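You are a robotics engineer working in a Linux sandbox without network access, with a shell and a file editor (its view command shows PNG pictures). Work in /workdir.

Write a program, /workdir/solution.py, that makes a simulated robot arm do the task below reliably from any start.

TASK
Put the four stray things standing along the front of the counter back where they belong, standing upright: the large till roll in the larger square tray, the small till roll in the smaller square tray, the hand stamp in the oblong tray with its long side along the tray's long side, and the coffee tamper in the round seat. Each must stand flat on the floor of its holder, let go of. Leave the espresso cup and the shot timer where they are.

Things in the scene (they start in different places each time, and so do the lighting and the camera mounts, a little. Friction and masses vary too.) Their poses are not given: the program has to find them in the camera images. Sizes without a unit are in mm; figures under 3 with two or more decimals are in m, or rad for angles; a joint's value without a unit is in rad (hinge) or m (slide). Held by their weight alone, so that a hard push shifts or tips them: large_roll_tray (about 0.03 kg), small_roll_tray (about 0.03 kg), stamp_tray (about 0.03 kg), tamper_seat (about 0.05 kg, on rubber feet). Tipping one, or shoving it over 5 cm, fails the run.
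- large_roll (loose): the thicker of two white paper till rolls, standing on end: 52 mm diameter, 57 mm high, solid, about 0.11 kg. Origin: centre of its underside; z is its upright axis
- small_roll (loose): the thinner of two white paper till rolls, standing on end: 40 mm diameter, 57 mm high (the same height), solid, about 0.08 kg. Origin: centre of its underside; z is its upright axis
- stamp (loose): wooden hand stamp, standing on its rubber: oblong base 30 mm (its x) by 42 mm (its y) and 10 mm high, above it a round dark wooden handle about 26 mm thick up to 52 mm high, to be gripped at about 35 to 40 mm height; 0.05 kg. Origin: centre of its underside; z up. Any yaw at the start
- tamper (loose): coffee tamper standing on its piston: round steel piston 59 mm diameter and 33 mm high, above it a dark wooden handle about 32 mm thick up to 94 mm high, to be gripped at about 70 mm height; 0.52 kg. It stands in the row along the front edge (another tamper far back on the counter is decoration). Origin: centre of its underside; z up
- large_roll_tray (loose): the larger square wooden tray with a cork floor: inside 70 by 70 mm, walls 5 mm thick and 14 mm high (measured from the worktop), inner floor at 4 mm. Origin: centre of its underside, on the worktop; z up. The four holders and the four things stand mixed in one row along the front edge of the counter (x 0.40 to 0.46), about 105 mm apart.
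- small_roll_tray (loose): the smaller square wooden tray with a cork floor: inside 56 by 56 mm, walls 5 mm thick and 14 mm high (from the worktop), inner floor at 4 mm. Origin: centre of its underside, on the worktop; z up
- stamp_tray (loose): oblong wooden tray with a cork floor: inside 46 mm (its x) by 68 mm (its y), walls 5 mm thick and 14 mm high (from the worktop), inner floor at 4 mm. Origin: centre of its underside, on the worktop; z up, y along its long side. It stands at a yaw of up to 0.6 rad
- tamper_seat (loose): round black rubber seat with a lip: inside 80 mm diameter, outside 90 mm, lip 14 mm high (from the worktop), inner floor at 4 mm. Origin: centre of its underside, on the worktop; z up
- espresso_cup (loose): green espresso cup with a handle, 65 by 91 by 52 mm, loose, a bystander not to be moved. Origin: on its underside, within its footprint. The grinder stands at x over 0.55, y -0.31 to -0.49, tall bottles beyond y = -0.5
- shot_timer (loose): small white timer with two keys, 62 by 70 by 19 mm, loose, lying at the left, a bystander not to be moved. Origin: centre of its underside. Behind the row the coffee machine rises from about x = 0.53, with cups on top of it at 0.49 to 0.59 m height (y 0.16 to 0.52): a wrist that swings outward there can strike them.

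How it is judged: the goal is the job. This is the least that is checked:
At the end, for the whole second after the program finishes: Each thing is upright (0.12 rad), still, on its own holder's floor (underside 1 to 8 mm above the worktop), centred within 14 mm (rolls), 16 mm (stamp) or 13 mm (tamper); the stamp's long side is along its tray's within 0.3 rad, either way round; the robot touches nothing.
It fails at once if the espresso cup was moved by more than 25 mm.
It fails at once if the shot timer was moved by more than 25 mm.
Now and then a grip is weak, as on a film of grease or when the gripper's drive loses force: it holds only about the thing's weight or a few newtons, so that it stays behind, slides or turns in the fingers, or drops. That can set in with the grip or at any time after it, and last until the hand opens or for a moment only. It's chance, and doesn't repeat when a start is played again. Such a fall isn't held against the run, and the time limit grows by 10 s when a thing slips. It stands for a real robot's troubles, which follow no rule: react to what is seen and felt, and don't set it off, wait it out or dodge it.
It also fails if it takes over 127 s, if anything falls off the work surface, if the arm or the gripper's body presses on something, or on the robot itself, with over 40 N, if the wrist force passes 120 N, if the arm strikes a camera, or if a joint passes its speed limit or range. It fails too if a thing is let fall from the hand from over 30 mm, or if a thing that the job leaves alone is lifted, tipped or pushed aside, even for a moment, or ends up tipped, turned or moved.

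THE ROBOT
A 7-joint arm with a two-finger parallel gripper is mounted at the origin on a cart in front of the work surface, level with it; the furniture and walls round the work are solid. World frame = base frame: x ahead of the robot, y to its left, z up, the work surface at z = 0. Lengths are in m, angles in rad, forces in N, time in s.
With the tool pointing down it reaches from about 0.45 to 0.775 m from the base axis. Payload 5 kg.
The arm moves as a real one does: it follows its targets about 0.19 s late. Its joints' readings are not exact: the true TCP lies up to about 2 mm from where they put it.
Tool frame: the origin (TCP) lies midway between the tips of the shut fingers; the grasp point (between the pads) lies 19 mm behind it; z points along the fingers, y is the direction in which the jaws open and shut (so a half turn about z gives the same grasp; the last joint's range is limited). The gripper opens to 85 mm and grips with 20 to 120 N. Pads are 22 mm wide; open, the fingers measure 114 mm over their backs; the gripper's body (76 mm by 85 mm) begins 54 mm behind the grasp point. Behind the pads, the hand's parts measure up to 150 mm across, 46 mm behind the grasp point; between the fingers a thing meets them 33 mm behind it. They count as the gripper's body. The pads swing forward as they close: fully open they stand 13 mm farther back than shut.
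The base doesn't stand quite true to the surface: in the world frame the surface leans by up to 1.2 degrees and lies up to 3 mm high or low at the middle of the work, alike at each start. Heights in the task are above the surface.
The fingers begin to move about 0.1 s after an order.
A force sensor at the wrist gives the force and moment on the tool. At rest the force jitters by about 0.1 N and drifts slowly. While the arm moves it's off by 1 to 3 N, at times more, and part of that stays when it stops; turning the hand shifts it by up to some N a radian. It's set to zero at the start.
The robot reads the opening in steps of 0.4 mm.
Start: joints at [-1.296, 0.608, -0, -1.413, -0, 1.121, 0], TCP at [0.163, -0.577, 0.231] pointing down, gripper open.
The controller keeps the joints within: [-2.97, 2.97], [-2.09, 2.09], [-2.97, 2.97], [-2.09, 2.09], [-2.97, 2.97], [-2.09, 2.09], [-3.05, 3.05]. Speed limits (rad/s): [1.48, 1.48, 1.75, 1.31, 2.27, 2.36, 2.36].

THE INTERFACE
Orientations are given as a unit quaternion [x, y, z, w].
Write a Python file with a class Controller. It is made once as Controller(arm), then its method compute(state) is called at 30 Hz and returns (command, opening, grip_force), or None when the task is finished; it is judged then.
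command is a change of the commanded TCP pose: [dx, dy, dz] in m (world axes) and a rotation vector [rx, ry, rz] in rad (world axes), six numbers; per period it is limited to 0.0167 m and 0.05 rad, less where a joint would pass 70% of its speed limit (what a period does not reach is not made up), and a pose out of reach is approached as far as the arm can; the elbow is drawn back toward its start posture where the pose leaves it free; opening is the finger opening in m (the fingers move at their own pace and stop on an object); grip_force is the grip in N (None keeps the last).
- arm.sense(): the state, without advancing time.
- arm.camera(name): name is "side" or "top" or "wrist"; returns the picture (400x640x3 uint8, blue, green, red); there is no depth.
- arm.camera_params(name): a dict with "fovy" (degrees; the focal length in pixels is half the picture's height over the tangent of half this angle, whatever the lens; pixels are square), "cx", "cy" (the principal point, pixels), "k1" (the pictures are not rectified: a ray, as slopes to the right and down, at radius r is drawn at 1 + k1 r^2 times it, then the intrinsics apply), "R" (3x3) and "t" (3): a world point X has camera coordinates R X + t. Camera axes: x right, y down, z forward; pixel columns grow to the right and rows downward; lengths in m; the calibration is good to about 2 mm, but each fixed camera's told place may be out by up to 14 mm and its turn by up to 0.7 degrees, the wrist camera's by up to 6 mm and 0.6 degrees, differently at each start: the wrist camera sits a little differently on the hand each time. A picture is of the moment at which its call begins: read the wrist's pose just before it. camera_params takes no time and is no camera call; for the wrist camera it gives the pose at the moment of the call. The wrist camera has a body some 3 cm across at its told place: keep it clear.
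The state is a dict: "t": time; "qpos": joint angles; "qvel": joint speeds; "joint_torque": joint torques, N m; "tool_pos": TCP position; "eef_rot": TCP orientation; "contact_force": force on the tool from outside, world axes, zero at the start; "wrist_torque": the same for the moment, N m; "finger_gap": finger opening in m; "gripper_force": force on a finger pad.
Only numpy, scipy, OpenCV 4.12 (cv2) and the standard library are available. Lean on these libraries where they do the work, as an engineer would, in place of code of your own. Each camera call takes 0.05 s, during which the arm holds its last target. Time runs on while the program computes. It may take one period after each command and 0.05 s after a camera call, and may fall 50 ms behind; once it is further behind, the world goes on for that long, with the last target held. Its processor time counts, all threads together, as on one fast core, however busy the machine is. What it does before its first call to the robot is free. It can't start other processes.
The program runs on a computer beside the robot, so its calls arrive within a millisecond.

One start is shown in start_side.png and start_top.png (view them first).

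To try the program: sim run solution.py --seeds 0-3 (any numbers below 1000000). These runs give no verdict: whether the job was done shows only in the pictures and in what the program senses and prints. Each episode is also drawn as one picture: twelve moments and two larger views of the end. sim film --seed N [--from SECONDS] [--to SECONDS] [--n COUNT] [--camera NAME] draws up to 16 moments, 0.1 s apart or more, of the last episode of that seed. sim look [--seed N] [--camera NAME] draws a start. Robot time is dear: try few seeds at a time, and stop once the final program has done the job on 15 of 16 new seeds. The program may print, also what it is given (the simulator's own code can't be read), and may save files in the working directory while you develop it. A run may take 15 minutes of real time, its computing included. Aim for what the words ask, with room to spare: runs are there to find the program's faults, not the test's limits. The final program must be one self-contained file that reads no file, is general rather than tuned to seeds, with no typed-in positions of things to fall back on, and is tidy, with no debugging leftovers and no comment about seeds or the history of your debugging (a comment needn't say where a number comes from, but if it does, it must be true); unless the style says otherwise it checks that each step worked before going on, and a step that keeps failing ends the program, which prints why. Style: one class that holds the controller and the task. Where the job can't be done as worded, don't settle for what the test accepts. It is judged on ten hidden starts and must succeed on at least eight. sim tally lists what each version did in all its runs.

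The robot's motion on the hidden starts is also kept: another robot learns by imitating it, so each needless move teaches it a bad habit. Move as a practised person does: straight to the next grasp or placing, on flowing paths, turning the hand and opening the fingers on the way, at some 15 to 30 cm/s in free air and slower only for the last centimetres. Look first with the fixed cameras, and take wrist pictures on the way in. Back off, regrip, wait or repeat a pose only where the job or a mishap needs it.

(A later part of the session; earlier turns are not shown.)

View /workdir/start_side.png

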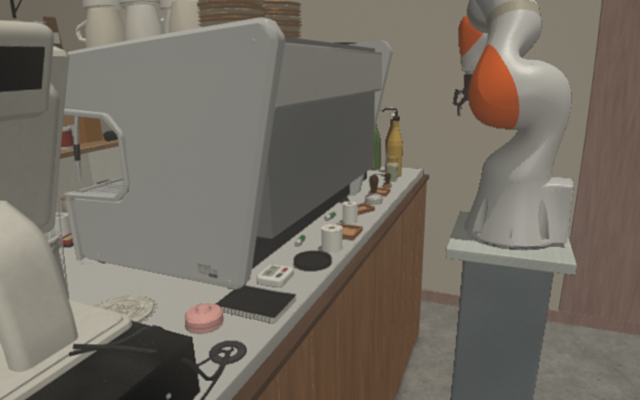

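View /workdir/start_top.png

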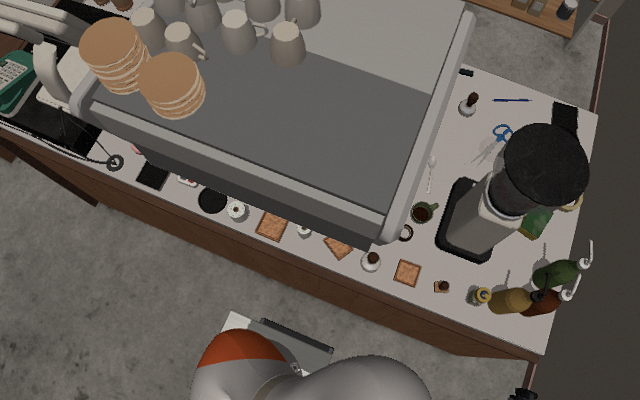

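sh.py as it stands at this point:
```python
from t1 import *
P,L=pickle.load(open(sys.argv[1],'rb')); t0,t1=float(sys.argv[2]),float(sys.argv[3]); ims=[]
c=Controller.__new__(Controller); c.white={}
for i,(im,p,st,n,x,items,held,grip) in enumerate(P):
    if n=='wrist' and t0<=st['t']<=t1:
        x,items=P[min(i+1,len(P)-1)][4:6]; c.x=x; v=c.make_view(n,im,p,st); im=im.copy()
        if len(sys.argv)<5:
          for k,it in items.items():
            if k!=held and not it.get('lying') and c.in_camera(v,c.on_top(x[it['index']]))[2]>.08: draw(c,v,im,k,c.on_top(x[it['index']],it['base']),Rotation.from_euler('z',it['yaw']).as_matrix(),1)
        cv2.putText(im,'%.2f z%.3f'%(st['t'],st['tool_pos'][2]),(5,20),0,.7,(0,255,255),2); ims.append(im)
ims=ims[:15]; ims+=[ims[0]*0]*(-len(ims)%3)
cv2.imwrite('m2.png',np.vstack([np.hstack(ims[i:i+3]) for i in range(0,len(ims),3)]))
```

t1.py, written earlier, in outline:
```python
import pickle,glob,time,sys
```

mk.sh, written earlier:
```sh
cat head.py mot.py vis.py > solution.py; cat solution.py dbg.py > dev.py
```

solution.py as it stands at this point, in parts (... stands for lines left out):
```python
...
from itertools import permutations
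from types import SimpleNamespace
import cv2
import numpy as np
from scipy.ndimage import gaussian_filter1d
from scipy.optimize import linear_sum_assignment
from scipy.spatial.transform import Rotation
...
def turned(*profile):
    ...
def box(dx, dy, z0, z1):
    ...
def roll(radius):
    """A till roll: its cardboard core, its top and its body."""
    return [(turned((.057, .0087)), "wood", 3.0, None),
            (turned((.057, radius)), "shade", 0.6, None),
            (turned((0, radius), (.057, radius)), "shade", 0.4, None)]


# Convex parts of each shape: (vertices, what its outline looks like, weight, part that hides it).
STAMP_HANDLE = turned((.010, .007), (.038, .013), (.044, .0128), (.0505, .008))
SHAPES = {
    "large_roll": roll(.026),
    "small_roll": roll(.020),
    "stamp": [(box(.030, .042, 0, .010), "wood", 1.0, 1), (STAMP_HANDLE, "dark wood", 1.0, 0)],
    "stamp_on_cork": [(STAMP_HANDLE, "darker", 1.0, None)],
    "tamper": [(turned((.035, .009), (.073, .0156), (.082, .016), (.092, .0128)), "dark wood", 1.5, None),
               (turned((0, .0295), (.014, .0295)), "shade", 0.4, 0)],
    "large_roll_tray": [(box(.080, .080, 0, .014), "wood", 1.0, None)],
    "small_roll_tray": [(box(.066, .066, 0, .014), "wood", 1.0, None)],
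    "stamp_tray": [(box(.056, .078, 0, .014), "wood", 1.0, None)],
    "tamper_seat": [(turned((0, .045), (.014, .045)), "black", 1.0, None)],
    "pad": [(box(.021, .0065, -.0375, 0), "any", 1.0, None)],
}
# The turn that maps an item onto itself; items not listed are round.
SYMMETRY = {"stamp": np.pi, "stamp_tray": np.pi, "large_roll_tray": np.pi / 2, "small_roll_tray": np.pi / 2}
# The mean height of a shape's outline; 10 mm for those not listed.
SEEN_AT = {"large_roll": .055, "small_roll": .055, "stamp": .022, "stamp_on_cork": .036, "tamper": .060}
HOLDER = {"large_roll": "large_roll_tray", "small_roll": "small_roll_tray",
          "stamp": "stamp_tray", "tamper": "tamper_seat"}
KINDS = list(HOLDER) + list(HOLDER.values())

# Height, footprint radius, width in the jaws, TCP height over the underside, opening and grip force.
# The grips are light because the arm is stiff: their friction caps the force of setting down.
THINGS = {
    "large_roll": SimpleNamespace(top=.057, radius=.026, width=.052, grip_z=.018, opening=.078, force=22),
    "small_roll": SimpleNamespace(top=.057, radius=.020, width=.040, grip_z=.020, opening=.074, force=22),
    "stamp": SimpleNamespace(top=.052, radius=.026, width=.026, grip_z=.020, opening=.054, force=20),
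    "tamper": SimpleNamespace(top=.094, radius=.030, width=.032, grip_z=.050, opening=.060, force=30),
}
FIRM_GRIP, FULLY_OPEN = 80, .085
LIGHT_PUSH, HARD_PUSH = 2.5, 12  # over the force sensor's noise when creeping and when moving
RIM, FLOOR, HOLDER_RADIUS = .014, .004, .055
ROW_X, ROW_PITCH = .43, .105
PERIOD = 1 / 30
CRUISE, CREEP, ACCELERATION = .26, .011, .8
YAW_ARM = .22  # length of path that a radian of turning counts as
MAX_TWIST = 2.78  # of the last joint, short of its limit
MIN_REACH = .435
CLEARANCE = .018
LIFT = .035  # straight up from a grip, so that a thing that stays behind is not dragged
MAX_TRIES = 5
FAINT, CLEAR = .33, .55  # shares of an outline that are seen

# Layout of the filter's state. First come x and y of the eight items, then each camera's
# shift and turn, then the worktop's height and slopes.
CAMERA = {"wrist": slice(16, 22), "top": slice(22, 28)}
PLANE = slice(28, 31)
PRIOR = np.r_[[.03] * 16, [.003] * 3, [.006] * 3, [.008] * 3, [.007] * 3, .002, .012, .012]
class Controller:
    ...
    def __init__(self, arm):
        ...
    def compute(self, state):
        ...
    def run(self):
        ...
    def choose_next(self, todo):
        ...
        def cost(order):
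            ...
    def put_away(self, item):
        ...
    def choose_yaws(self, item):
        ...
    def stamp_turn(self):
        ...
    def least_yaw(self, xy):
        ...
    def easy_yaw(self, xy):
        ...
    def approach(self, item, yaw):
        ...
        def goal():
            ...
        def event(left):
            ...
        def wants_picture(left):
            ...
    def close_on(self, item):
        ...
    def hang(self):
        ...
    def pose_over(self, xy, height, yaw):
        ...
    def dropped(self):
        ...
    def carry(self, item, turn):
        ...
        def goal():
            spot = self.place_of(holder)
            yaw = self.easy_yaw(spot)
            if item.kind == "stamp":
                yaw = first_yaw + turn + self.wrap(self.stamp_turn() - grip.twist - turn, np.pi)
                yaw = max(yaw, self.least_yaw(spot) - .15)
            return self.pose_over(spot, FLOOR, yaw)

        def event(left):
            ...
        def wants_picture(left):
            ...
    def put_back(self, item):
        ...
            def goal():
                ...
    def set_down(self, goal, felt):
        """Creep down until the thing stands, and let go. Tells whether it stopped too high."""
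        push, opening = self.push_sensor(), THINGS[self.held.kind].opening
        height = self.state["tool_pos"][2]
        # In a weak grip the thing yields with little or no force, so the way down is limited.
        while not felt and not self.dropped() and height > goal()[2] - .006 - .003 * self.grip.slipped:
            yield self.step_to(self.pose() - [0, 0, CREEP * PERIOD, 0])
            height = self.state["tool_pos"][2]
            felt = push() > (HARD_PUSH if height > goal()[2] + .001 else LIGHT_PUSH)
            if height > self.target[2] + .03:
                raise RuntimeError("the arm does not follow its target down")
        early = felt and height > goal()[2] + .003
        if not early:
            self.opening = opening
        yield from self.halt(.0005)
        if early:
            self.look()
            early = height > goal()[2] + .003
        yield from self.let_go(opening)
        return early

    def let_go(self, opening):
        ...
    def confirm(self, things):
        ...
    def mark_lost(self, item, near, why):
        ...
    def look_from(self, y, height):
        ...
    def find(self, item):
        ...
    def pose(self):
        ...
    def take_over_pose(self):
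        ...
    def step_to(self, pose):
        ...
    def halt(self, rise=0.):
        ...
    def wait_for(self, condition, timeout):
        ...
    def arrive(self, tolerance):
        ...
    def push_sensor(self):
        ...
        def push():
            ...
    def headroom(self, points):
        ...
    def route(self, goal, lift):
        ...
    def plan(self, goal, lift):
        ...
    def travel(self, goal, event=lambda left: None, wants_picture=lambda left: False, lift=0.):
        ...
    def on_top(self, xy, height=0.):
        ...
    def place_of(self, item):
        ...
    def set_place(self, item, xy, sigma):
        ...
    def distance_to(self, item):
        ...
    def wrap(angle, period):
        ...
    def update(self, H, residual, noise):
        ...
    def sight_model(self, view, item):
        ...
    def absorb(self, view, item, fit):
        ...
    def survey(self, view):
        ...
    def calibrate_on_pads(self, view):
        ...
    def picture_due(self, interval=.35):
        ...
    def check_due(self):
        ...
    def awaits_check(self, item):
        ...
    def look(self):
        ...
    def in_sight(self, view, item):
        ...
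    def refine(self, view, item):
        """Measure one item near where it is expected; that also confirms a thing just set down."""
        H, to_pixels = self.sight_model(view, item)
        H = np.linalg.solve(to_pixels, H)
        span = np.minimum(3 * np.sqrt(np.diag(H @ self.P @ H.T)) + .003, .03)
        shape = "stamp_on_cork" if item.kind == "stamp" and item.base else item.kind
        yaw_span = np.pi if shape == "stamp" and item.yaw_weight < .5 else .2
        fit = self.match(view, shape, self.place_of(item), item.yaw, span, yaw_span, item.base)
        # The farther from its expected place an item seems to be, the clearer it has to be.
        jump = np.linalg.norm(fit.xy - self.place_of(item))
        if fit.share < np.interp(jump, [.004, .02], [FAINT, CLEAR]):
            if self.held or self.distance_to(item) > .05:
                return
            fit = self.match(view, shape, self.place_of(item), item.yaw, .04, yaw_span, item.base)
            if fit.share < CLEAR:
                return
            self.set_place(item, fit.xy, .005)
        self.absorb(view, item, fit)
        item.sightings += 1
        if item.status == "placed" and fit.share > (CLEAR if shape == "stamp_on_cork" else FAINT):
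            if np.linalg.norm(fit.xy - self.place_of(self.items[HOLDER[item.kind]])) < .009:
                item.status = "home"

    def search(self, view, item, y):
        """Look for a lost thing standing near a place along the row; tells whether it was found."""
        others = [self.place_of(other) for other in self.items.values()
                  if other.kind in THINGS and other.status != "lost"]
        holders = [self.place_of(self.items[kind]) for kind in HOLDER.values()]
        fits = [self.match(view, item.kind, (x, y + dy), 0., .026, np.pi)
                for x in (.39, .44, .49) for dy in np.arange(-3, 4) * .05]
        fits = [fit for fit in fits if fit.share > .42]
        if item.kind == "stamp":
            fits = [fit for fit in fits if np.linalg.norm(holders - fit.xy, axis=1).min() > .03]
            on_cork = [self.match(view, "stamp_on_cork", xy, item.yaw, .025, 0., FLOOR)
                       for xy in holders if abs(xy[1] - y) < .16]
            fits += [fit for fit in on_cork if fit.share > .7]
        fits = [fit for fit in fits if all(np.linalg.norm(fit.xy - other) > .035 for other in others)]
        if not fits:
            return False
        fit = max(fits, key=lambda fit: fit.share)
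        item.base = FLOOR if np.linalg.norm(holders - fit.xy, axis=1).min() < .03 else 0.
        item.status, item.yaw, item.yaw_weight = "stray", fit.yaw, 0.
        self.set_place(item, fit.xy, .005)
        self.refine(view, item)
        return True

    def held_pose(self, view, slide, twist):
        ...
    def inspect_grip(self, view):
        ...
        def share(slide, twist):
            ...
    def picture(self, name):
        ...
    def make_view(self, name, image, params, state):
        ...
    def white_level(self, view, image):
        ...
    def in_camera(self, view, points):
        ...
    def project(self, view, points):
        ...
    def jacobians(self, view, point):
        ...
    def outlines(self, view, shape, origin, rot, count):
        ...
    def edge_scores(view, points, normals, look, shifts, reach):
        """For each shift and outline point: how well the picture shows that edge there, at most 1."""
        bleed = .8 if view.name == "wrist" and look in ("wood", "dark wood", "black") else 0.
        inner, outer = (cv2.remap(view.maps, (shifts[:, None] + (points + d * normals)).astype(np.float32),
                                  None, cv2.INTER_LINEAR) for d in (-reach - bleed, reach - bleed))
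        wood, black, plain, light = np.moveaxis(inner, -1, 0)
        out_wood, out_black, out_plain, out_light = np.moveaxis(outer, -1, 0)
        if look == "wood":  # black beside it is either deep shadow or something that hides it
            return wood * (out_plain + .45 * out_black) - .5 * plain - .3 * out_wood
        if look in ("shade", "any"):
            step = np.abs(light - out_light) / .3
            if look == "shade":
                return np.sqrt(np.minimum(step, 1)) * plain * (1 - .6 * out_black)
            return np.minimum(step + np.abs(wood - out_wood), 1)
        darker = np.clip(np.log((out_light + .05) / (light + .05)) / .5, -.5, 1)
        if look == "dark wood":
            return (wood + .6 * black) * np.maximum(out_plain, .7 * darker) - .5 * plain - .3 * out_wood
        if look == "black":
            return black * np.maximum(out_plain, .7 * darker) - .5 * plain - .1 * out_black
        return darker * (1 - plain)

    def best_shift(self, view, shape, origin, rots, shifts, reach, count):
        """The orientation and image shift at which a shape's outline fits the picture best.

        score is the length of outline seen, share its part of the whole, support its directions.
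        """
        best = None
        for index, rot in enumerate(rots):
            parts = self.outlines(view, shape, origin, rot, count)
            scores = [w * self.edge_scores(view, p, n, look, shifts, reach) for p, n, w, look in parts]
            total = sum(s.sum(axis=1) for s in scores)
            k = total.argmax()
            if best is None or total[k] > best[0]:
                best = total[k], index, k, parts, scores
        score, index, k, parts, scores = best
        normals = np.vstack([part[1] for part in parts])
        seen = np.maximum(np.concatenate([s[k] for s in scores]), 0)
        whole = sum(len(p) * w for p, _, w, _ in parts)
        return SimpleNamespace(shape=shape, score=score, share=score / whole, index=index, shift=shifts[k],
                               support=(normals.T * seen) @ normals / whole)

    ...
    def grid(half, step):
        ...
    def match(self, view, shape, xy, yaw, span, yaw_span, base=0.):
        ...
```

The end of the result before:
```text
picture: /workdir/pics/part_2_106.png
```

```bash
cd /workdir; rm d/run*; sh mk.sh; sed -i 's/^MAX_TRIES = 5/MAX_TRIES = 1/' dev.py; sim run dev.py --seeds 106 | grep -v printed; grep ' tamper ' d/run*.txt | head -30; python3 sh.py d/run*.pkl 20 28
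```

View /workdir/m2.png

```text
seed 106: ran (28.82 s, 0.44 s of it while the program computed)
  peaks (forces smoothed over 0.04 s; joint_speed as a share of its limit): {'wrist_N': 48.37, 'joint_speed': 0.49}
    /workdir/d/run_4229363885137.pkl
    Looking for the tamper: it is not seen upright in its holder.
    Giving up: the tamper is not in its holder after 1 tries
    ['small_roll@7.0 dz-0.3 sl0 tw0.0', 'stamp@12.1 dz-0.1 sl0 tw0.0', 'large_roll@17.7 dz-1.2 sl0 tw0.0', 'tamper@22.7 dz0.3 sl0 tw0.0']
    {'large_roll': [-0.0, 0.2], 'small_roll': [0.3, -0.1], 'stamp': [-1.3, -1.8], 'tamper': [0.0, -2.0]} q7 2.83
seed 106 drawn, picture: /workdir/pics/film_89_106.png
1 run
2.49 tamper 0.34 [ 0.448 -0.382] [6.2 6. ] 0.00
2.88 tamper 0.40 [ 0.446 -0.383] [ 2.7 -1.3] 0.00
3.26 tamper 0.49 [ 0.445 -0.383] [ 0.5 -1.7] 0.00
17.91 tamper 0.51 [ 0.443 -0.379] [-0.9  0.9] 0.00
18.32 tamper 0.51 [ 0.443 -0.379] [-0.4  0.4] 0.00
18.98 tamper -0.02 [ 0.444 -0.381] [ 0.  -1.1] 0.00
18.98 tamper 0.00 [ 0.486 -0.392] [ 42.4 -12.2] 0.00
19.39 tamper 0.08 [ 0.444 -0.381] [ 0.  -1.2] 0.00
19.39 tamper 0.08 [ 0.444 -0.381] [ 0.  -1.2] 0.00
23.23 tamper 0.27 [ 0.444 -0.069] [-0.6 -0.5] 0.00
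23.23 tamper 0.27 [ 0.444 -0.069] [-0.6 -0.5] 0.00
23.48 tamper 0.16 [ 0.445 -0.069] [-0.5 -0.5] 0.00
23.48 tamper 0.16 [ 0.445 -0.069] [-0.5 -0.5] 0.00
23.59 tamper 0.15 [ 0.445 -0.069] [-0.6 -0.6] 0.00
23.59 tamper 0.15 [ 0.445 -0.069] [-0.6 -0.6] 0.00
24.21 tamper 0.20 [ 0.445 -0.07 ] [-0.6 -0.6] 0.00
24.21 tamper 0.20 [ 0.445 -0.07 ] [-0.6 -0.6] 0.00
24.39 tamper 0.06 [ 0.412 -0.225] [22.2 -5.6] 0.00
24.39 tamper -0.15 [ 0.409 -0.186] [ 18.9 -17.1] 0.00
24.39 tamper -0.14 [ 0.395 -0.098] [ 5.4 21.1] 0.00
24.39 tamper 0.05 [ 0.419 -0.057] [29.1 11.5] 0.00
24.39 tamper -0.15 [ 0.406 -0.043] [ 16.5 -23.8] 0.00
24.39 tamper -0.09 [0.364 0.06 ] [-26.2  29.1] 0.00
24.39 tamper 0.03 [0.401 0.092] [10.6 11. ] 0.00
24.39 tamper 0.06 [ 0.412 -0.224] [-28.1  -5.5] 0.00
24.39 tamper -0.13 [ 0.437 -0.196] [ -2.5 -27.3] 0.00
24.39 tamper 0.10 [ 0.47  -0.115] [29.9  4.1] 0.00
24.39 tamper 0.25 [ 0.445 -0.07 ] [ 5.4 -0.6] 0.00
24.39 tamper 0.19 [0.467 0.006] [26.7 24.7] 0.00
24.39 tamper 0.20 [0.467 0.006] [ 27.3 -25. ] 0.00
```

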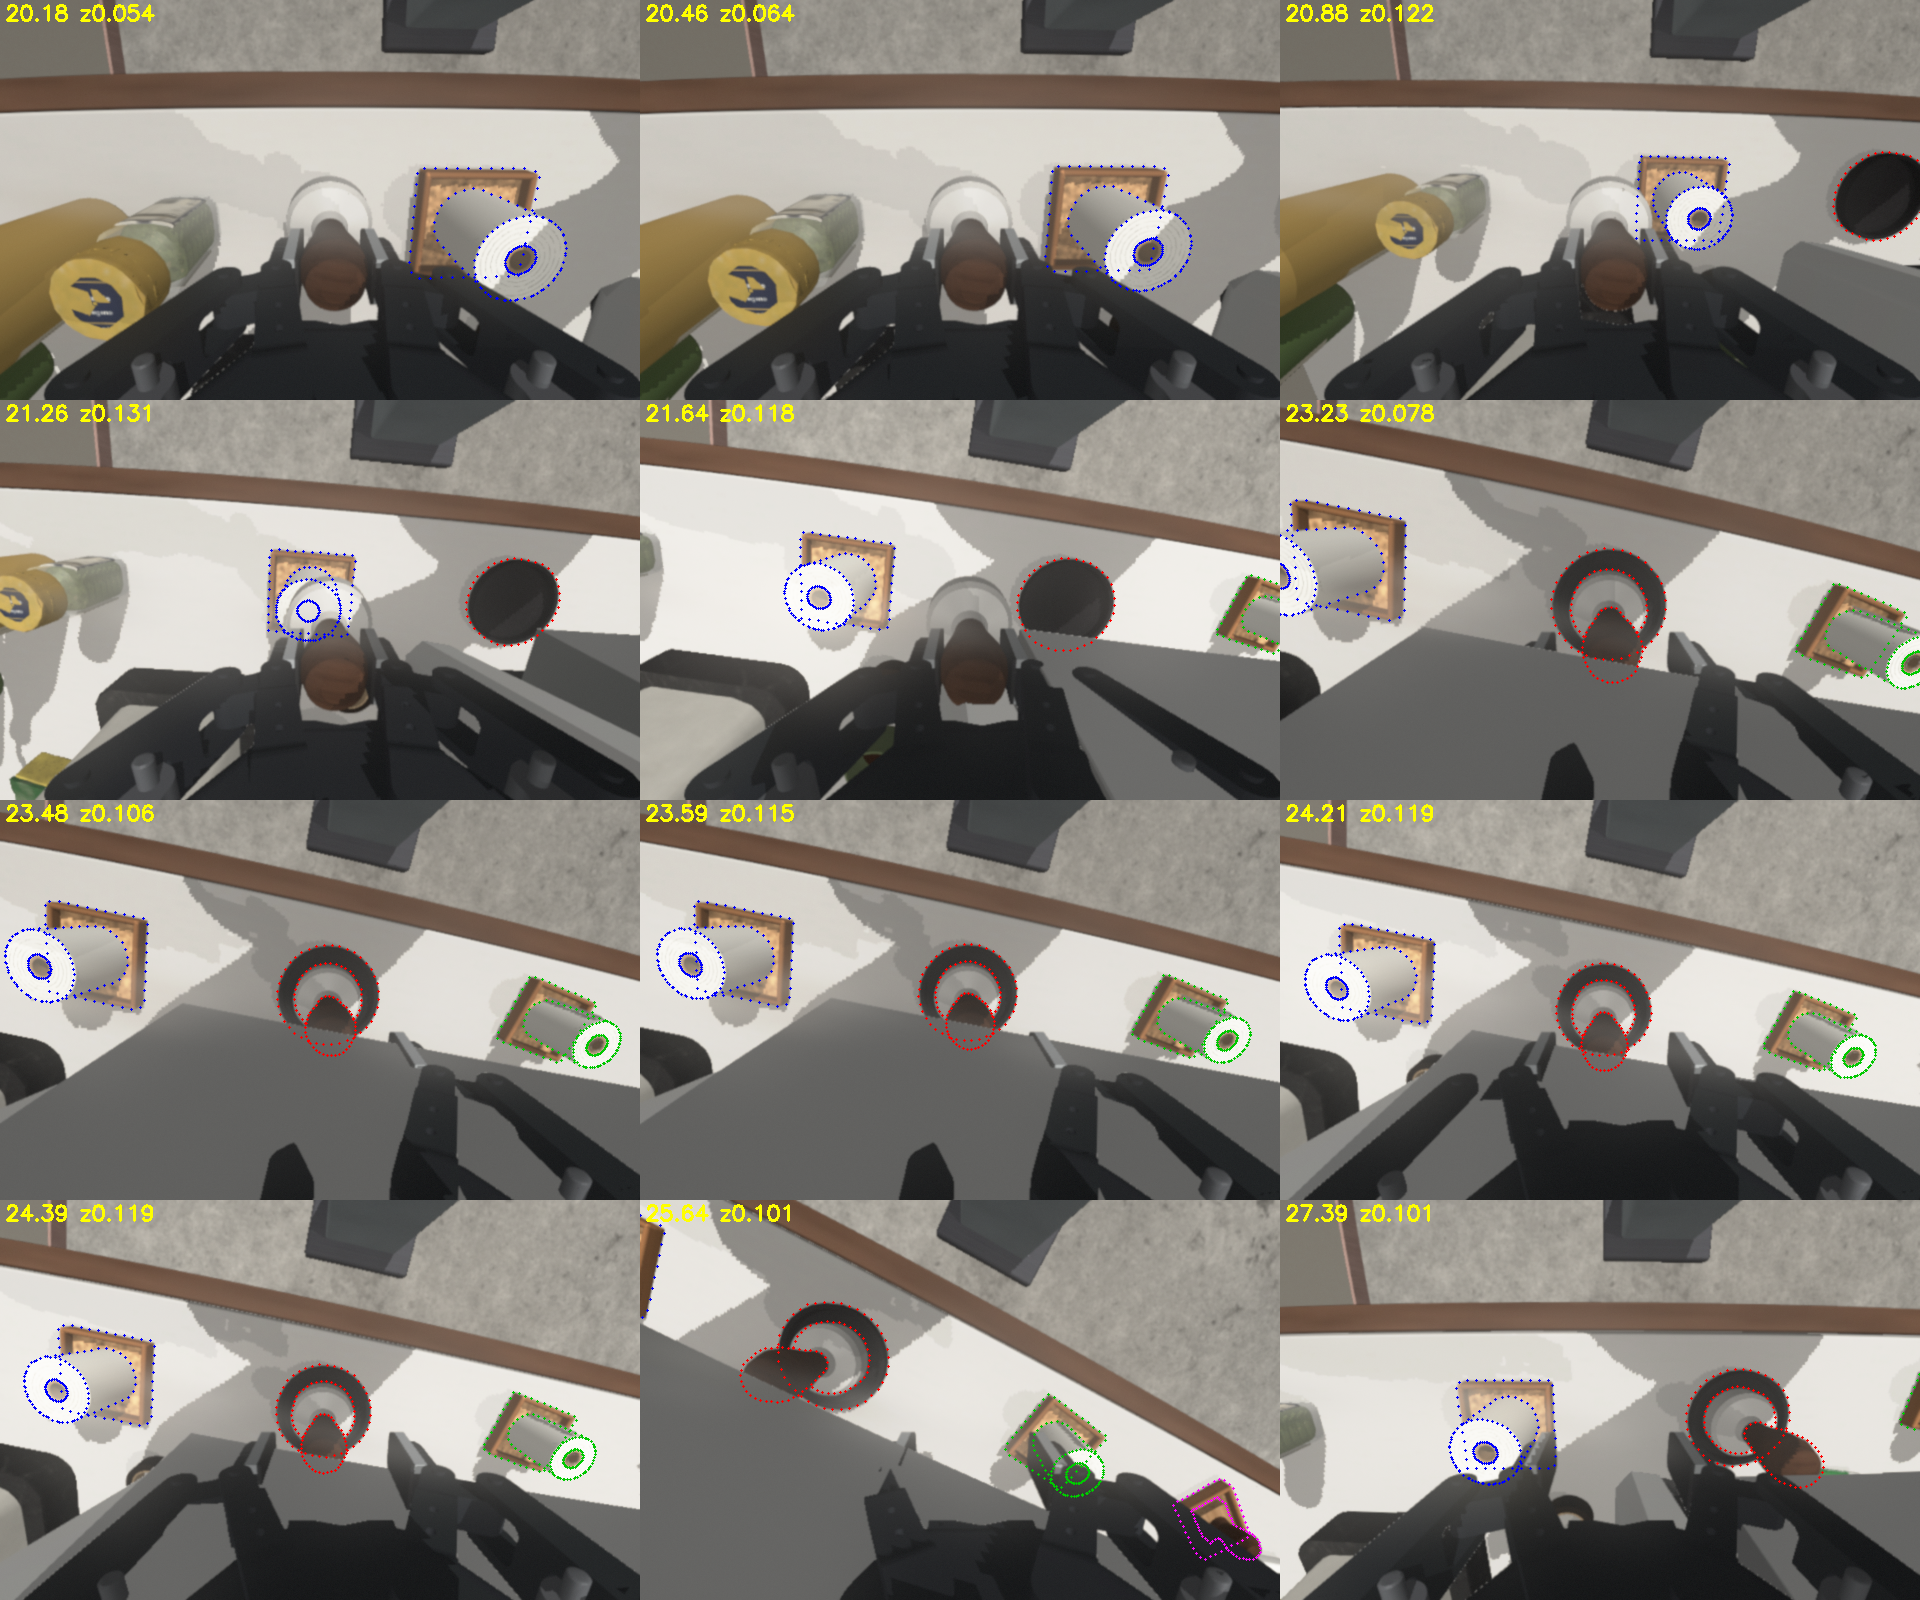

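```bash
cd /workdir; python3 - <<'E'
s=open('solution.py').read()
def R(a,b):
    global s
    assert s.count(a)==1,a
    s=s.replace(a,b)
a=s.index('    "stamp_on_cork": [('); b=s.index('    "large_roll_tray": [')
s=s[:a]+'''    "stamp_on_cork": [(STAMP_HANDLE, "darker", 1.0, None)],
    "tamper": [(TAMPER_HANDLE, "dark wood", 1.5, None), (TAMPER_PISTON, "shade", 0.4, 0)],
    "tamper_in_seat": [(TAMPER_HANDLE, "darker", 1.0, None), (TAMPER_PISTON, "lighter", 1.0, 0)],
'''+s[b:]
a=s.index("# Convex parts"); b=s.index("STAMP_HANDLE = "); c=s.index("SHAPES = {")
s=s[:a]+s[b:c]+"TAMPER_HANDLE = turned((.035, .009), (.073, .0156), (.082, .016), (.092, .0128))\nTAMPER_PISTON = turned((0, .0295), (.014, .0295))\n"+s[a:b]+s[c:]
R("# The turn that maps",'IN_HOLDER = {"stamp": "stamp_on_cork", "tamper": "tamper_in_seat"}\n# The turn that maps')
R('"stamp_on_cork": .036, "tamper": .060}','"stamp_on_cork": .036,\n           "tamper": .060, "tamper_in_seat": .030}')
R('''shape = "stamp_on_cork" if item.kind == "stamp" and item.base else item.kind''','''shape = IN_HOLDER.get(item.kind, item.kind) if item.base else item.kind''')
R('''/ .5, -.5, 1)
        if look == "dark wood":
            return (wood + .6 * black) * np.maximum(out_plain, .7 * darker) - .5 * plain - .3 * out_wood
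''','''/ .5, -1, 1)
        if look == "lighter":
            return -darker * out_black
        if look == "dark wood":  # glare close up takes its colour away
            own = wood + (1. if view.name == "wrist" else .6) * black
            return own * np.maximum(out_plain, .7 * darker) - .3 * plain - .3 * out_wood
''')
R("        return darker * (1 - plain)","        return np.maximum(darker, -.5) * (1 - plain)")
a=s.index('        if item.kind == "stamp":\n            fits = [fit for'); b=s.index("        fits = [fit for fit in fits if all(")
s=s[:a]+'''        if item.kind == "stamp":  # a tray's corner looks like its base
            fits = [fit for fit in fits if np.linalg.norm(holders - fit.xy, axis=1).min() > .03]
        if item.kind in IN_HOLDER:
            inside = [self.match(view, IN_HOLDER[item.kind], xy, item.yaw, .025, 0., FLOOR)
                      for xy in holders if abs(xy[1] - y) < .16]
            fits += [fit for fit in inside if fit.share > (.7 if item.kind == "stamp" else .42)]
'''+s[b:]
open('solution.py','w').write(s)
E
cat > ev.py <<'E'
exec(open('solution.py').read())
import pickle,glob,collections
R=collections.defaultdict(list)
for f in sorted(glob.glob('old/run_3*.pkl')+glob.glob('d/run*.pkl')):
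    P,L=pickle.load(open(f,'rb')); c=Controller.__new__(Controller); c.white={}; B={}
    for i,(im,p,st,n,x,items,held,grip) in enumerate(P):
        if i<2: continue
        c.x=P[min(i+1,len(P)-1)][4].copy(); v=c.make_view(n,im,p,st)
        if held: continue
        for k in THINGS:
            it=SimpleNamespace(**items[k]); c.x=x; d=np.linalg.norm(c.place_of(it)-v.tool_pos[:2])
            if d<.06 and c.in_sight(v,it) and it.status!='lost' and v.tool_pos[2]>THINGS[k].grip_z+.02:
                sh=IN_HOLDER.get(k,k) if it.base else k
                fit=c.match(v,sh,c.place_of(it),it.yaw,.008,.2,it.base); B[k,bool(it.base)]=max(B.get((k,bool(it.base)),-1),fit.share)
        # false levels: a thing's model where it is not
        if i%5==0:
          for k in THINGS:
            it=SimpleNamespace(**items[k]); h=SimpleNamespace(**items[HOLDER[k]])
            if not it.base and c.in_sight(v,h): R['false in holder',k].append(c.match(v,IN_HOLDER.get(k,k),c.place_of(h),0,.012,0,FLOOR).share)
            if abs(c.place_of(it)[1]-v.tool_pos[1])>.2: R['false',k].append(max(c.match(v,k,(.43,v.tool_pos[1]+dy),0,.04,np.pi).share for dy in(-.07,0,.07)))
    for k,b in B.items(): R[k].append(b)
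for k in sorted(R,key=str): a=np.sort(R[k]).round(2); print(k,len(a),a[-5:] if 'false' in k[0] else a[:6],np.median(a))
E
python3 ev.py
cat > t4.py <<'E'
exec(open('solution.py').read())
import pickle,glob
for f in sorted(glob.glob('d/start*')):
    D=pickle.load(open(f,'rb')); c=Controller.__new__(Controller); c.x,c.P=np.zeros(31),np.diag(PRIOR**2); c.items,c.white={},{}
    c.survey(c.make_view('top',*D['top'],D['st'])); print(' '.join(k[:7]+k[-1] for k in c.items))
E
python3 t4.py
```

```text
('false in holder', 'large_roll') 11 [0.11 0.14 0.16 0.17 0.18] 0.1
('false in holder', 'small_roll') 10 [0.05 0.1  0.17 0.17 0.18] 0.05
('false in holder', 'stamp') 5 [0.17 0.22 0.36 0.37 0.42] 0.36
('false in holder', 'tamper') 19 [0.17 0.18 0.19 0.2  0.25] 0.12
('false', 'large_roll') 38 [0.53 0.56 0.57 0.59 0.62] 0.47500002
('false', 'small_roll') 43 [0.63 0.64 0.64 0.67 0.69] 0.53
('false', 'stamp') 48 [0.41 0.41 0.42 0.43 0.45] 0.27
('false', 'tamper') 42 [0.41 0.43 0.44 0.47 0.47] 0.29
('large_roll', False) 25 [0.38 0.52 0.54 0.65 0.65 0.72] 0.78
('large_roll', True) 23 [0.6  0.64 0.66 0.68 0.71 0.73] 0.81
('small_roll', False) 24 [0.15 0.41 0.46 0.59 0.68 0.68] 0.755
('small_roll', True) 22 [0.39 0.46 0.49 0.63 0.64 0.68] 0.78
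('stamp', False) 25 [0.82 0.84 0.85 0.86 0.87 0.87] 0.93
('stamp', True) 24 [0.68 0.74 0.82 0.9  0.91 0.93] 0.985
('tamper', False) 25 [0.29 0.59 0.59 0.74 0.76 0.79] 0.83
('tamper', True) 24 [0.64 0.67 0.7  0.72 0.75 0.78] 0.895
large_rl tamper_t stampp small_ry tamperr large_ry small_rl stamp_ty
small_rl large_ry large_rl stamp_ty stampp small_ry tamperr tamper_t
stampp stamp_ty large_rl tamper_t tamperr small_ry small_rl large_ry
tamperr large_ry stampp small_ry large_rl stamp_ty small_rl tamper_t
small_rl tamper_t stampp stamp_ty large_rl small_ry tamperr large_ry
large_rl small_ry stampp tamper_t tamperr stamp_ty small_rl large_ry
stampp tamper_t small_rl small_ry large_rl stamp_ty tamperr large_ry
stampp small_ry large_rl stamp_ty small_rl tamper_t tamperr large_ry
tamperr small_ry stampp tamper_t large_rl stamp_ty small_rl large_ry
small_rl tamper_t tamperr small_ry stampp stamp_ty large_rl large_ry
small_rl tamper_t tamperr large_ry stampp stamp_ty large_rl small_ry
large_rl stamp_ty stampp large_ry small_rl small_ry tamperr tamper_t
small_rl small_ry large_rl large_ry stampp tamper_t tamperr stamp_ty
small_rl tamper_t tamperr small_ry large_rl large_ry stampp stamp_ty
large_rl small_ry small_rl tamper_t stampp large_ry tamperr stamp_ty
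stampp stamp_ty tamperr large_ry large_rl tamper_t small_rl small_ry
stampp large_ry small_rl stamp_ty tamperr tamper_t large_rl small_ry
stampp small_ry large_rl stamp_ty small_rl tamper_t tamperr large_ry
large_rl small_ry small_rl stamp_ty stampp tamper_t tamperr large_ry
small_rl stamp_ty stampp small_ry large_rl tamper_t tamperr large_ry
small_rl stamp_ty large_rl tamper_t tamperr large_ry stampp small_ry
large_rl stamp_ty small_rl tamper_t stampp large_ry tamperr small_ry
stampp large_ry tamperr stamp_ty large_rl tamper_t small_rl small_ry
stampp small_ry large_rl large_ry tamperr tamper_t small_rl stamp_ty
large_rl stamp_ty small_rl small_ry tamperr tamper_t stampp large_ry
tamperr small_ry stampp large_ry large_rl stamp_ty small_rl tamper_t
stampp tamper_t large_rl large_ry tamperr stamp_ty small_rl small_ry
stampp small_ry small_rl tamper_t tamperr large_ry large_rl stamp_ty
stampp large_ry tamperr stamp_ty large_rl small_ry small_rl tamper_t
large_rl large_ry small_rl tamper_t tamperr small_ry stampp stamp_ty
```

```bash
cd /workdir; cat > ev2.py <<'E'
from t1 import *
out=[]
for f in sorted(glob.glob('old/run_3*.pkl')+glob.glob('d/run*.pkl')):
    P,L=pickle.load(open(f,'rb')); c=Controller.__new__(Controller); c.white={}; B={}
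    for i,(im,p,st,n,x,items,held,grip) in enumerate(P):
        if i<2: continue
        c.x=x; v=c.make_view(n,im,p,st)
        if held: continue
        for k in THINGS:
            it=SimpleNamespace(**items[k]); d=np.linalg.norm(c.place_of(it)-v.tool_pos[:2])
            if d<.06 and c.in_sight(v,it) and it.status!='lost' and v.tool_pos[2]>THINGS[k].grip_z+.02:
                sh=IN_HOLDER.get(k,k) if it.base else k
                fit=c.match(v,sh,c.place_of(it),it.yaw,.008,.2,it.base)
                if fit.share>B.get((k,bool(it.base)),(-1,))[0]:
                    u=tuple(map(float,c.project(v,c.on_top(fit.xy,.04))))
                    t=np.vstack([cv2.resize(cv2.getRectSubPix(z,(150,150),u),None,fx=2,fy=2) for z in(im,(v.maps[...,[2,1,0]]*255).clip(0,255).astype('uint8'))]); cv2.putText(t,'%s %.2f n%d'%(k,fit.share,it.sightings),(5,20),0,.6,(0,255,255),2)
                    B[k,bool(it.base)]=(fit.share,t)
    out+=B.values()
out.sort(key=lambda a:a[0]); cv2.imwrite('m.png',np.vstack([np.hstack([o[1] for o in out[i:i+6]]) for i in(0,6)]))
E
python3 ev2.py
```

View /workdir/m.png

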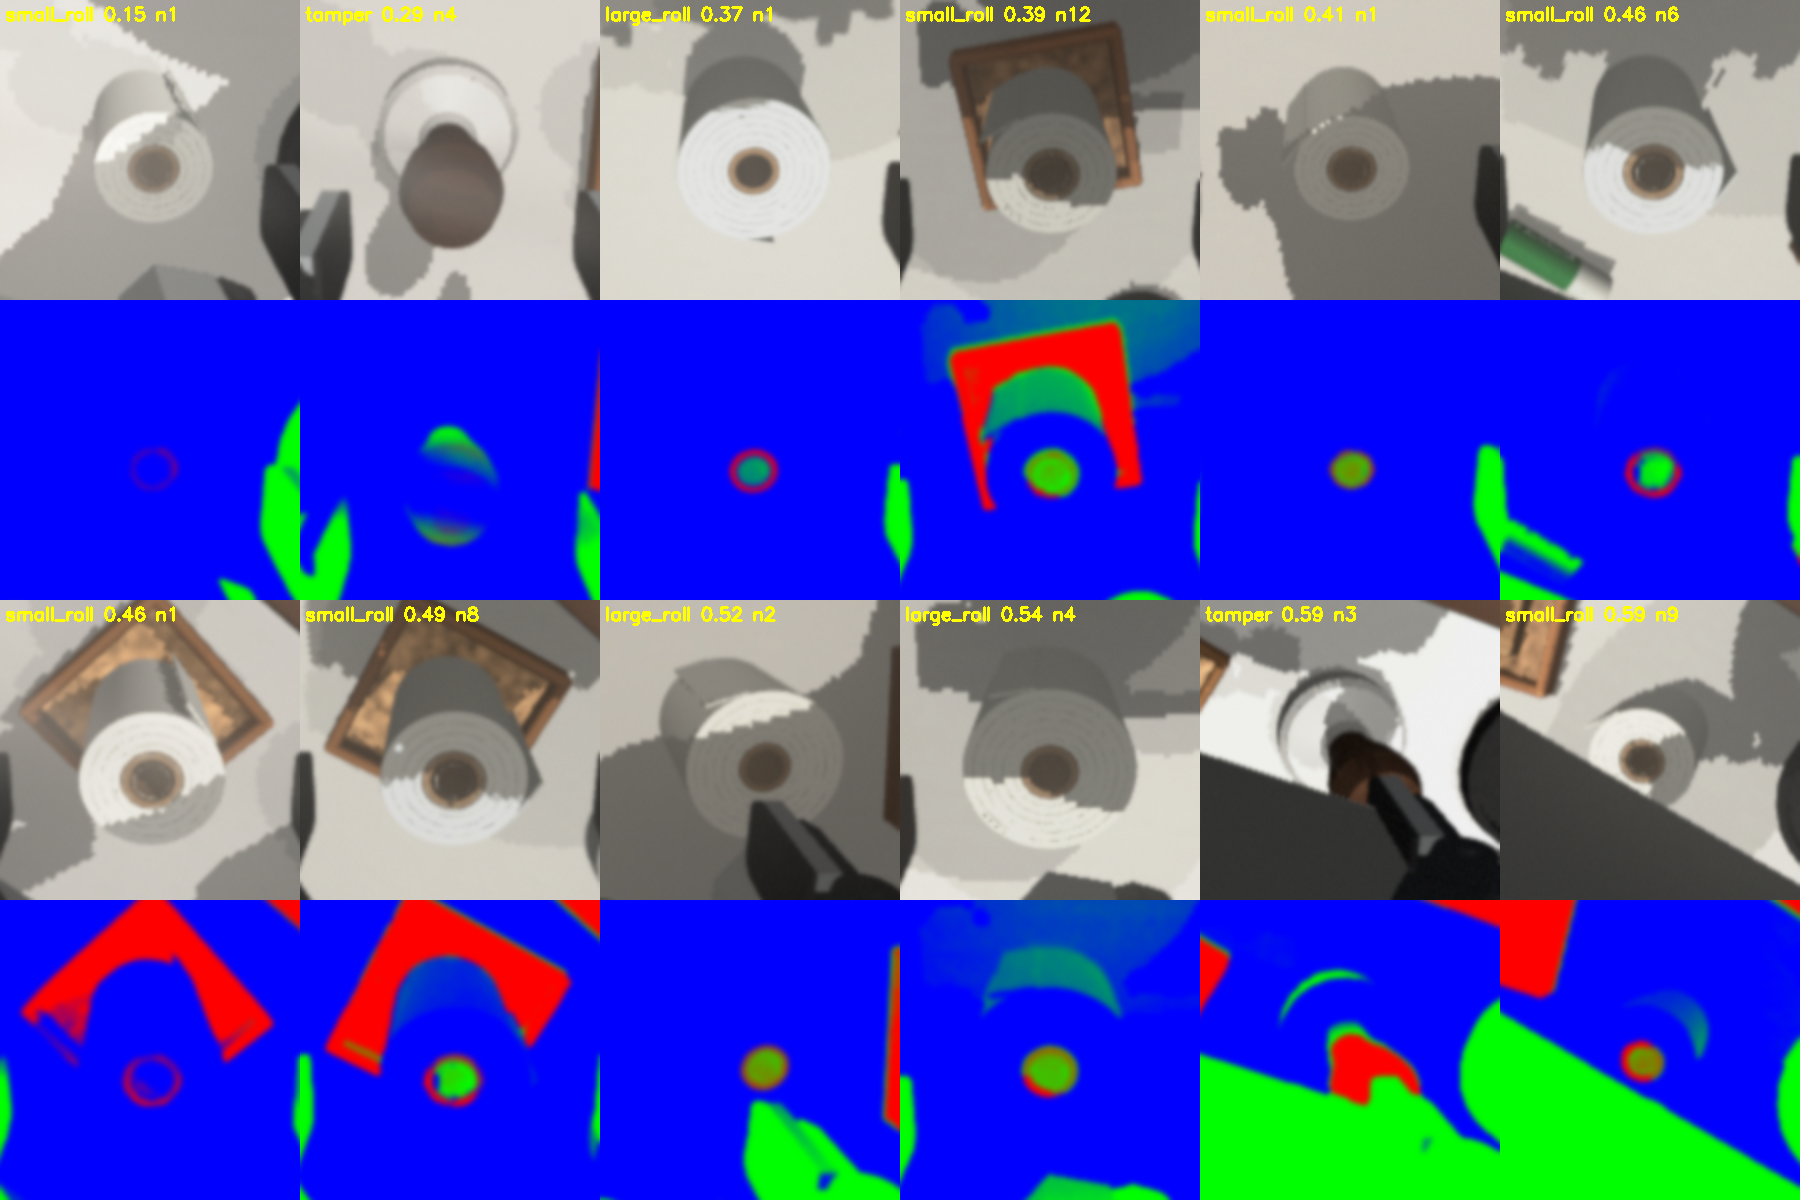

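```bash
cd /workdir; python3 - <<'E'
s=open('solution.py').read()
def R(a,b):
    global s
    assert s.count(a)==1,a
    s=s.replace(a,b)
R('(.057, .0087)), "wood"','(.057, .0087)), "cardboard"')
a=s.index('        bleed = .8'); b=s.index("    def best_shift")
s=s[:a]+'''        close = view.name == "wrist"
        bleed = .8 if close and look in ("wood", "cardboard", "dark wood", "black") else 0.  # of the bright side
        inner, outer = (cv2.remap(view.maps, (shifts[:, None] + (points + d * normals)).astype(np.float32),
                                  None, cv2.INTER_LINEAR) for d in (-reach - bleed, reach - bleed))
        wood, black, plain, light = np.moveaxis(inner, -1, 0)
        out_wood, out_black, out_plain, out_light = np.moveaxis(outer, -1, 0)
        step = np.abs(light - out_light) / .3
        if look == "shade":
            return np.sqrt(np.minimum(step, 1)) * plain * (1 - .6 * out_black)
        if look == "any":
            return np.minimum(step + np.abs(wood - out_wood), 1)
        # Black beside wood is either deep shadow or something that hides it.
        wooden = wood * (out_plain + .45 * out_black) - .5 * plain - .3 * out_wood
        if look == "wood":
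            return wooden
        darker = np.clip(np.log((out_light + .05) / (light + .05)) / .5, -1, 1)
        if look == "darker":
            return np.maximum(darker, -.5) * (1 - .3 * plain)
        if look == "lighter":
            return -darker * out_black
        if look == "black":
            return black * np.maximum(out_plain, .7 * darker) - .5 * plain - .1 * out_black
        if look == "dark wood":
            own = wood + (1. if close else .6) * black
            wooden = own * np.maximum(out_plain, .7 * darker) - .3 * plain - .3 * out_wood
        # Close up, glare can take the colour out of cardboard and dark wood, but not the contrast.
        return np.maximum(wooden, .8 * darker * out_plain - .1) if close else wooden

'''+s[b:]
open('solution.py','w').write(s)
E
python3 t4.py | md5sum; python3 t4.py | sed -n '15p;23p'
sed -i "s/if abs(c.place_of(it)\[1\]-v.tool_pos\[1\])>.2: R\['false',k\].append(max(.*/if abs(c.place_of(it)[1]-v.tool_pos[1])>.2: R['false',k].append(max([0]+[q.share for q in [c.match(v,k,(.43,v.tool_pos[1]+dy),0,.04,np.pi) for dy in(-.07,0,.07)] if all(np.linalg.norm(q.xy-x[items[j]['index']])>.035 for j in THINGS)]))/" ev.py; python3 ev.py
cat > ev3.py <<'E'
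exec(open('solution.py').read())
import pickle,glob,collections
# replay grip inspection on recorded carries: false alarms, and response to a known slide
G=collections.defaultdict(list)
for f in sorted(glob.glob('old/run_33*.pkl')+glob.glob('old/run_3[45]*.pkl')+glob.glob('d/run*.pkl')):
    P,L=pickle.load(open(f,'rb')); c=Controller.__new__(Controller); c.white={}; c.grip=None
    for im,p,st,n,x,items,held,grip in P[2:]:
        c.x=x; v=c.make_view(n,im,p,st)
        if not held: continue
        if c.grip is None or (c.grip.at!=grip['at']).any(): c.grip=SimpleNamespace(**dict(grip,seen_at=[],slide=0.,bias=0.,twist=0.))
        c.held=SimpleNamespace(**items[held]); s0=c.grip.slide,c.grip.twist
        if len(c.grip.seen_at)==1:
            g=c.grip; c.grip=SimpleNamespace(**dict(vars(g),seen_at=[0],bias=g.bias-.011)); c.inspect_grip(c.make_view(n,im,p,st)); G[held].append(round(c.grip.slide*1e3)); c.grip=g
        c.inspect_grip(v)
        if s0!=(c.grip.slide,c.grip.twist): print(f,held,st['t'],c.grip.slide,c.grip.twist)
print(dict(G))
E
python3 ev3.py
```

```text
ed6de32fce7b36c1c952649053d72510  -
large_rl small_ry small_rl tamper_t stampp large_ry tamperr stamp_ty
stampp large_ry tamperr stamp_ty large_rl tamper_t small_rl small_ry
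('false in holder', 'large_roll') 11 [0.18 0.19 0.2  0.22 0.23] 0.17
('false in holder', 'small_roll') 10 [0.22 0.23 0.23 0.33 0.34] 0.19
('false in holder', 'stamp') 5 [0.17 0.22 0.37 0.37 0.43] 0.37
('false in holder', 'tamper') 19 [0.17 0.18 0.21 0.21 0.25] 0.12
('false', 'large_roll') 38 [0.37 0.37 0.38 0.39 0.39] 0.3
('false', 'small_roll') 43 [0.34 0.35 0.36 0.38 0.43] 0.27
('false', 'stamp') 48 [0.33 0.34 0.35 0.41 0.42] 0.055
('false', 'tamper') 42 [0.41 0.42 0.47 0.47 0.49] 0.29500002
('large_roll', False) 25 [0.59 0.62 0.65 0.67 0.7  0.72] 0.78
('large_roll', True) 23 [0.64 0.66 0.68 0.69 0.71 0.73] 0.81
('small_roll', False) 24 [0.56 0.57 0.61 0.62 0.68 0.68] 0.765
('small_roll', True) 22 [0.52 0.62 0.63 0.66 0.68 0.68] 0.78
('stamp', False) 25 [0.82 0.84 0.85 0.86 0.87 0.87] 0.93
('stamp', True) 24 [0.68 0.76 0.82 0.9  0.91 0.93] 0.985
('tamper', False) 25 [0.59 0.59 0.66 0.74 0.76 0.79] 0.83
('tamper', True) 24 [0.65 0.68 0.7  0.73 0.76 0.78] 0.905
old/run_3426640783405.pkl stamp 6.05 0.009000000000000001 0.0
old/run_3452710559281.pkl tamper 15.2333 0.009000000000000001 0.0
{'small_roll': [12, 12, 12, 12, 12, 12, 12, 12, 12, 12, 12, 12, 12], 'stamp': [12, 12, 12, 12, 12, 12, 12, 12, 12, 12, 12, 12, 12, 12], 'large_roll': [12, 12, 12, 12, 12, 9, 9, 12, 12, 12, 12, 12, 12], 'tamper': [12, 12, 12, 12, 12, 12, 12, 12, 21, 12, 12, 9, 12, 12]}
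```

```bash
cd /workdir; python3 - <<'E'
s=open('solution.py').read()
def R(a,b):
    global s
    assert s.count(a)==1,a
    s=s.replace(a,b)
R("FAINT, CLEAR = .33, .55","FAINT, FAIR, CLEAR = .33, .45, .55")
R('''fit.share > (CLEAR if shape == "stamp_on_cork" else FAINT):''','''fit.share > FAIR:''')
R("if fit.share > .42]","if fit.share > FAIR]"); R('"stamp" else .42)','"stamp" else FAIR)')
R('''        while not felt and not self.dropped() and height > goal()[2] - .006 - .003 * self.grip.slipped:
''','''        lowest = goal()[2] - self.grip.slide - .003 * self.grip.slipped - .006
        while not felt and not self.dropped() and height > lowest:
''')
open('solution.py','w').write(s)
E
awk 'length>120' solution.py; sim run solution.py --seeds 200-207 | grep -v printed;  sim run solution.py --seeds 208-215 | grep -v printed
```

```text
seed 200: ran (26.97 s, 0.4 s of it while the program computed)
  peaks (forces smoothed over 0.04 s; joint_speed as a share of its limit): {'wrist_N': 39.76, 'joint_speed': 0.48}
    All four things are in their holders.
seed 201: ran (25.92 s, 0.33 s of it while the program computed)
  peaks (forces smoothed over 0.04 s; joint_speed as a share of its limit): {'wrist_N': 41.0, 'joint_speed': 0.47}
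    The grip on the stamp gave way at lift-off: gripping again.
    All four things are in their holders.
seed 202: ran (24.22 s, 0.36 s of it while the program computed)
  peaks (forces smoothed over 0.04 s; joint_speed as a share of its limit): {'wrist_N': 31.66, 'joint_speed': 0.47}
    All four things are in their holders.
seed 203: ran (21.54 s, 0.42 s of it while the program computed)
  peaks (forces smoothed over 0.04 s; joint_speed as a share of its limit): {'wrist_N': 41.83, 'joint_speed': 0.47}
    All four things are in their holders.
seed 204: ran (26.26 s, 0.39 s of it while the program computed)
  peaks (forces smoothed over 0.04 s; joint_speed as a share of its limit): {'wrist_N': 46.26, 'joint_speed': 0.47}
    All four things are in their holders.
seed 205: ran (24.34 s, 0.39 s of it while the program computed)
  peaks (forces smoothed over 0.04 s; joint_speed as a share of its limit): {'wrist_N': 41.43, 'joint_speed': 0.47}
    All four things are in their holders.
seed 206: ran (26.41 s, 0.38 s of it while the program computed)
  peaks (forces smoothed over 0.04 s; joint_speed as a share of its limit): {'wrist_N': 34.79, 'joint_speed': 0.47}
    All four things are in their holders.
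seed 207: ran (28.27 s, 0.29 s of it while the program computed)
  peaks (forces smoothed over 0.04 s; joint_speed as a share of its limit): {'wrist_N': 43.33, 'joint_speed': 0.51}
    The large_roll is slipping: squeezing harder.
    The grip on the large_roll gave way at lift-off: gripping again.
    All four things are in their holders.
seed 200 drawn, picture: /workdir/pics/film_97_200.png
seed 201 drawn, picture: /workdir/pics/film_97_201.png
seed 202 drawn, picture: /workdir/pics/film_97_202.png
seed 203 drawn, picture: /workdir/pics/film_97_203.png
seed 204 drawn, picture: /workdir/pics/film_97_204.png
seed 205 drawn, picture: /workdir/pics/film_97_205.png
seed 206 drawn, picture: /workdir/pics/film_97_206.png
seed 207 drawn, picture: /workdir/pics/film_97_207.png
8 run
seed 208: ran (24.87 s, 0.4 s of it while the program computed)
  peaks (forces smoothed over 0.04 s; joint_speed as a share of its limit): {'wrist_N': 45.82, 'joint_speed': 0.49}
    All four things are in their holders.
seed 209: ran (24.98 s, 0.47 s of it while the program computed)
  peaks (forces smoothed over 0.04 s; joint_speed as a share of its limit): {'wrist_N': 34.46, 'joint_speed': 0.48}
    The stamp is slipping: squeezing harder.
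    All four things are in their holders.
seed 210: ran (24.57 s, 0.42 s of it while the program computed)
  peaks (forces smoothed over 0.04 s; joint_speed as a share of its limit): {'wrist_N': 34.08, 'joint_speed': 0.48}
    All four things are in their holders.
seed 211: ran (23.61 s, 0.42 s of it while the program computed)
  peaks (forces smoothed over 0.04 s; joint_speed as a share of its limit): {'wrist_N': 44.88, 'joint_speed': 0.46}
    All four things are in their holders.
seed 212: ran (25.07 s, 0.36 s of it while the program computed)
  peaks (forces smoothed over 0.04 s; joint_speed as a share of its limit): {'wrist_N': 42.68, 'joint_speed': 0.47}
    All four things are in their holders.
seed 213: ran (25.17 s, 0.42 s of it while the program computed)
  peaks (forces smoothed over 0.04 s; joint_speed as a share of its limit): {'wrist_N': 44.37, 'joint_speed': 0.41}
    All four things are in their holders.
seed 214: ran (24.6 s, 0.33 s of it while the program computed)
  peaks (forces smoothed over 0.04 s; joint_speed as a share of its limit): {'wrist_N': 35.22, 'joint_speed': 0.49}
    The grip on the stamp gave way at lift-off: gripping again.
    The stamp is slipping: squeezing harder.
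    All four things are in their holders.
seed 215: ran (23.2 s, 0.47 s of it while the program computed)
  peaks (forces smoothed over 0.04 s; joint_speed as a share of its limit): {'wrist_N': 37.08, 'joint_speed': 0.47}
    All four things are in their holders.
seed 208 drawn, picture: /workdir/pics/film_105_208.png
seed 209 drawn, picture: /workdir/pics/film_105_209.png
seed 210 drawn, picture: /workdir/pics/film_105_210.png
seed 211 drawn, picture: /workdir/pics/film_105_211.png
seed 212 drawn, picture: /workdir/pics/film_105_212.png
seed 213 drawn, picture: /workdir/pics/film_105_213.png
seed 214 drawn, picture: /workdir/pics/film_105_214.png
seed 215 drawn, picture: /workdir/pics/film_105_215.png
8 run
```

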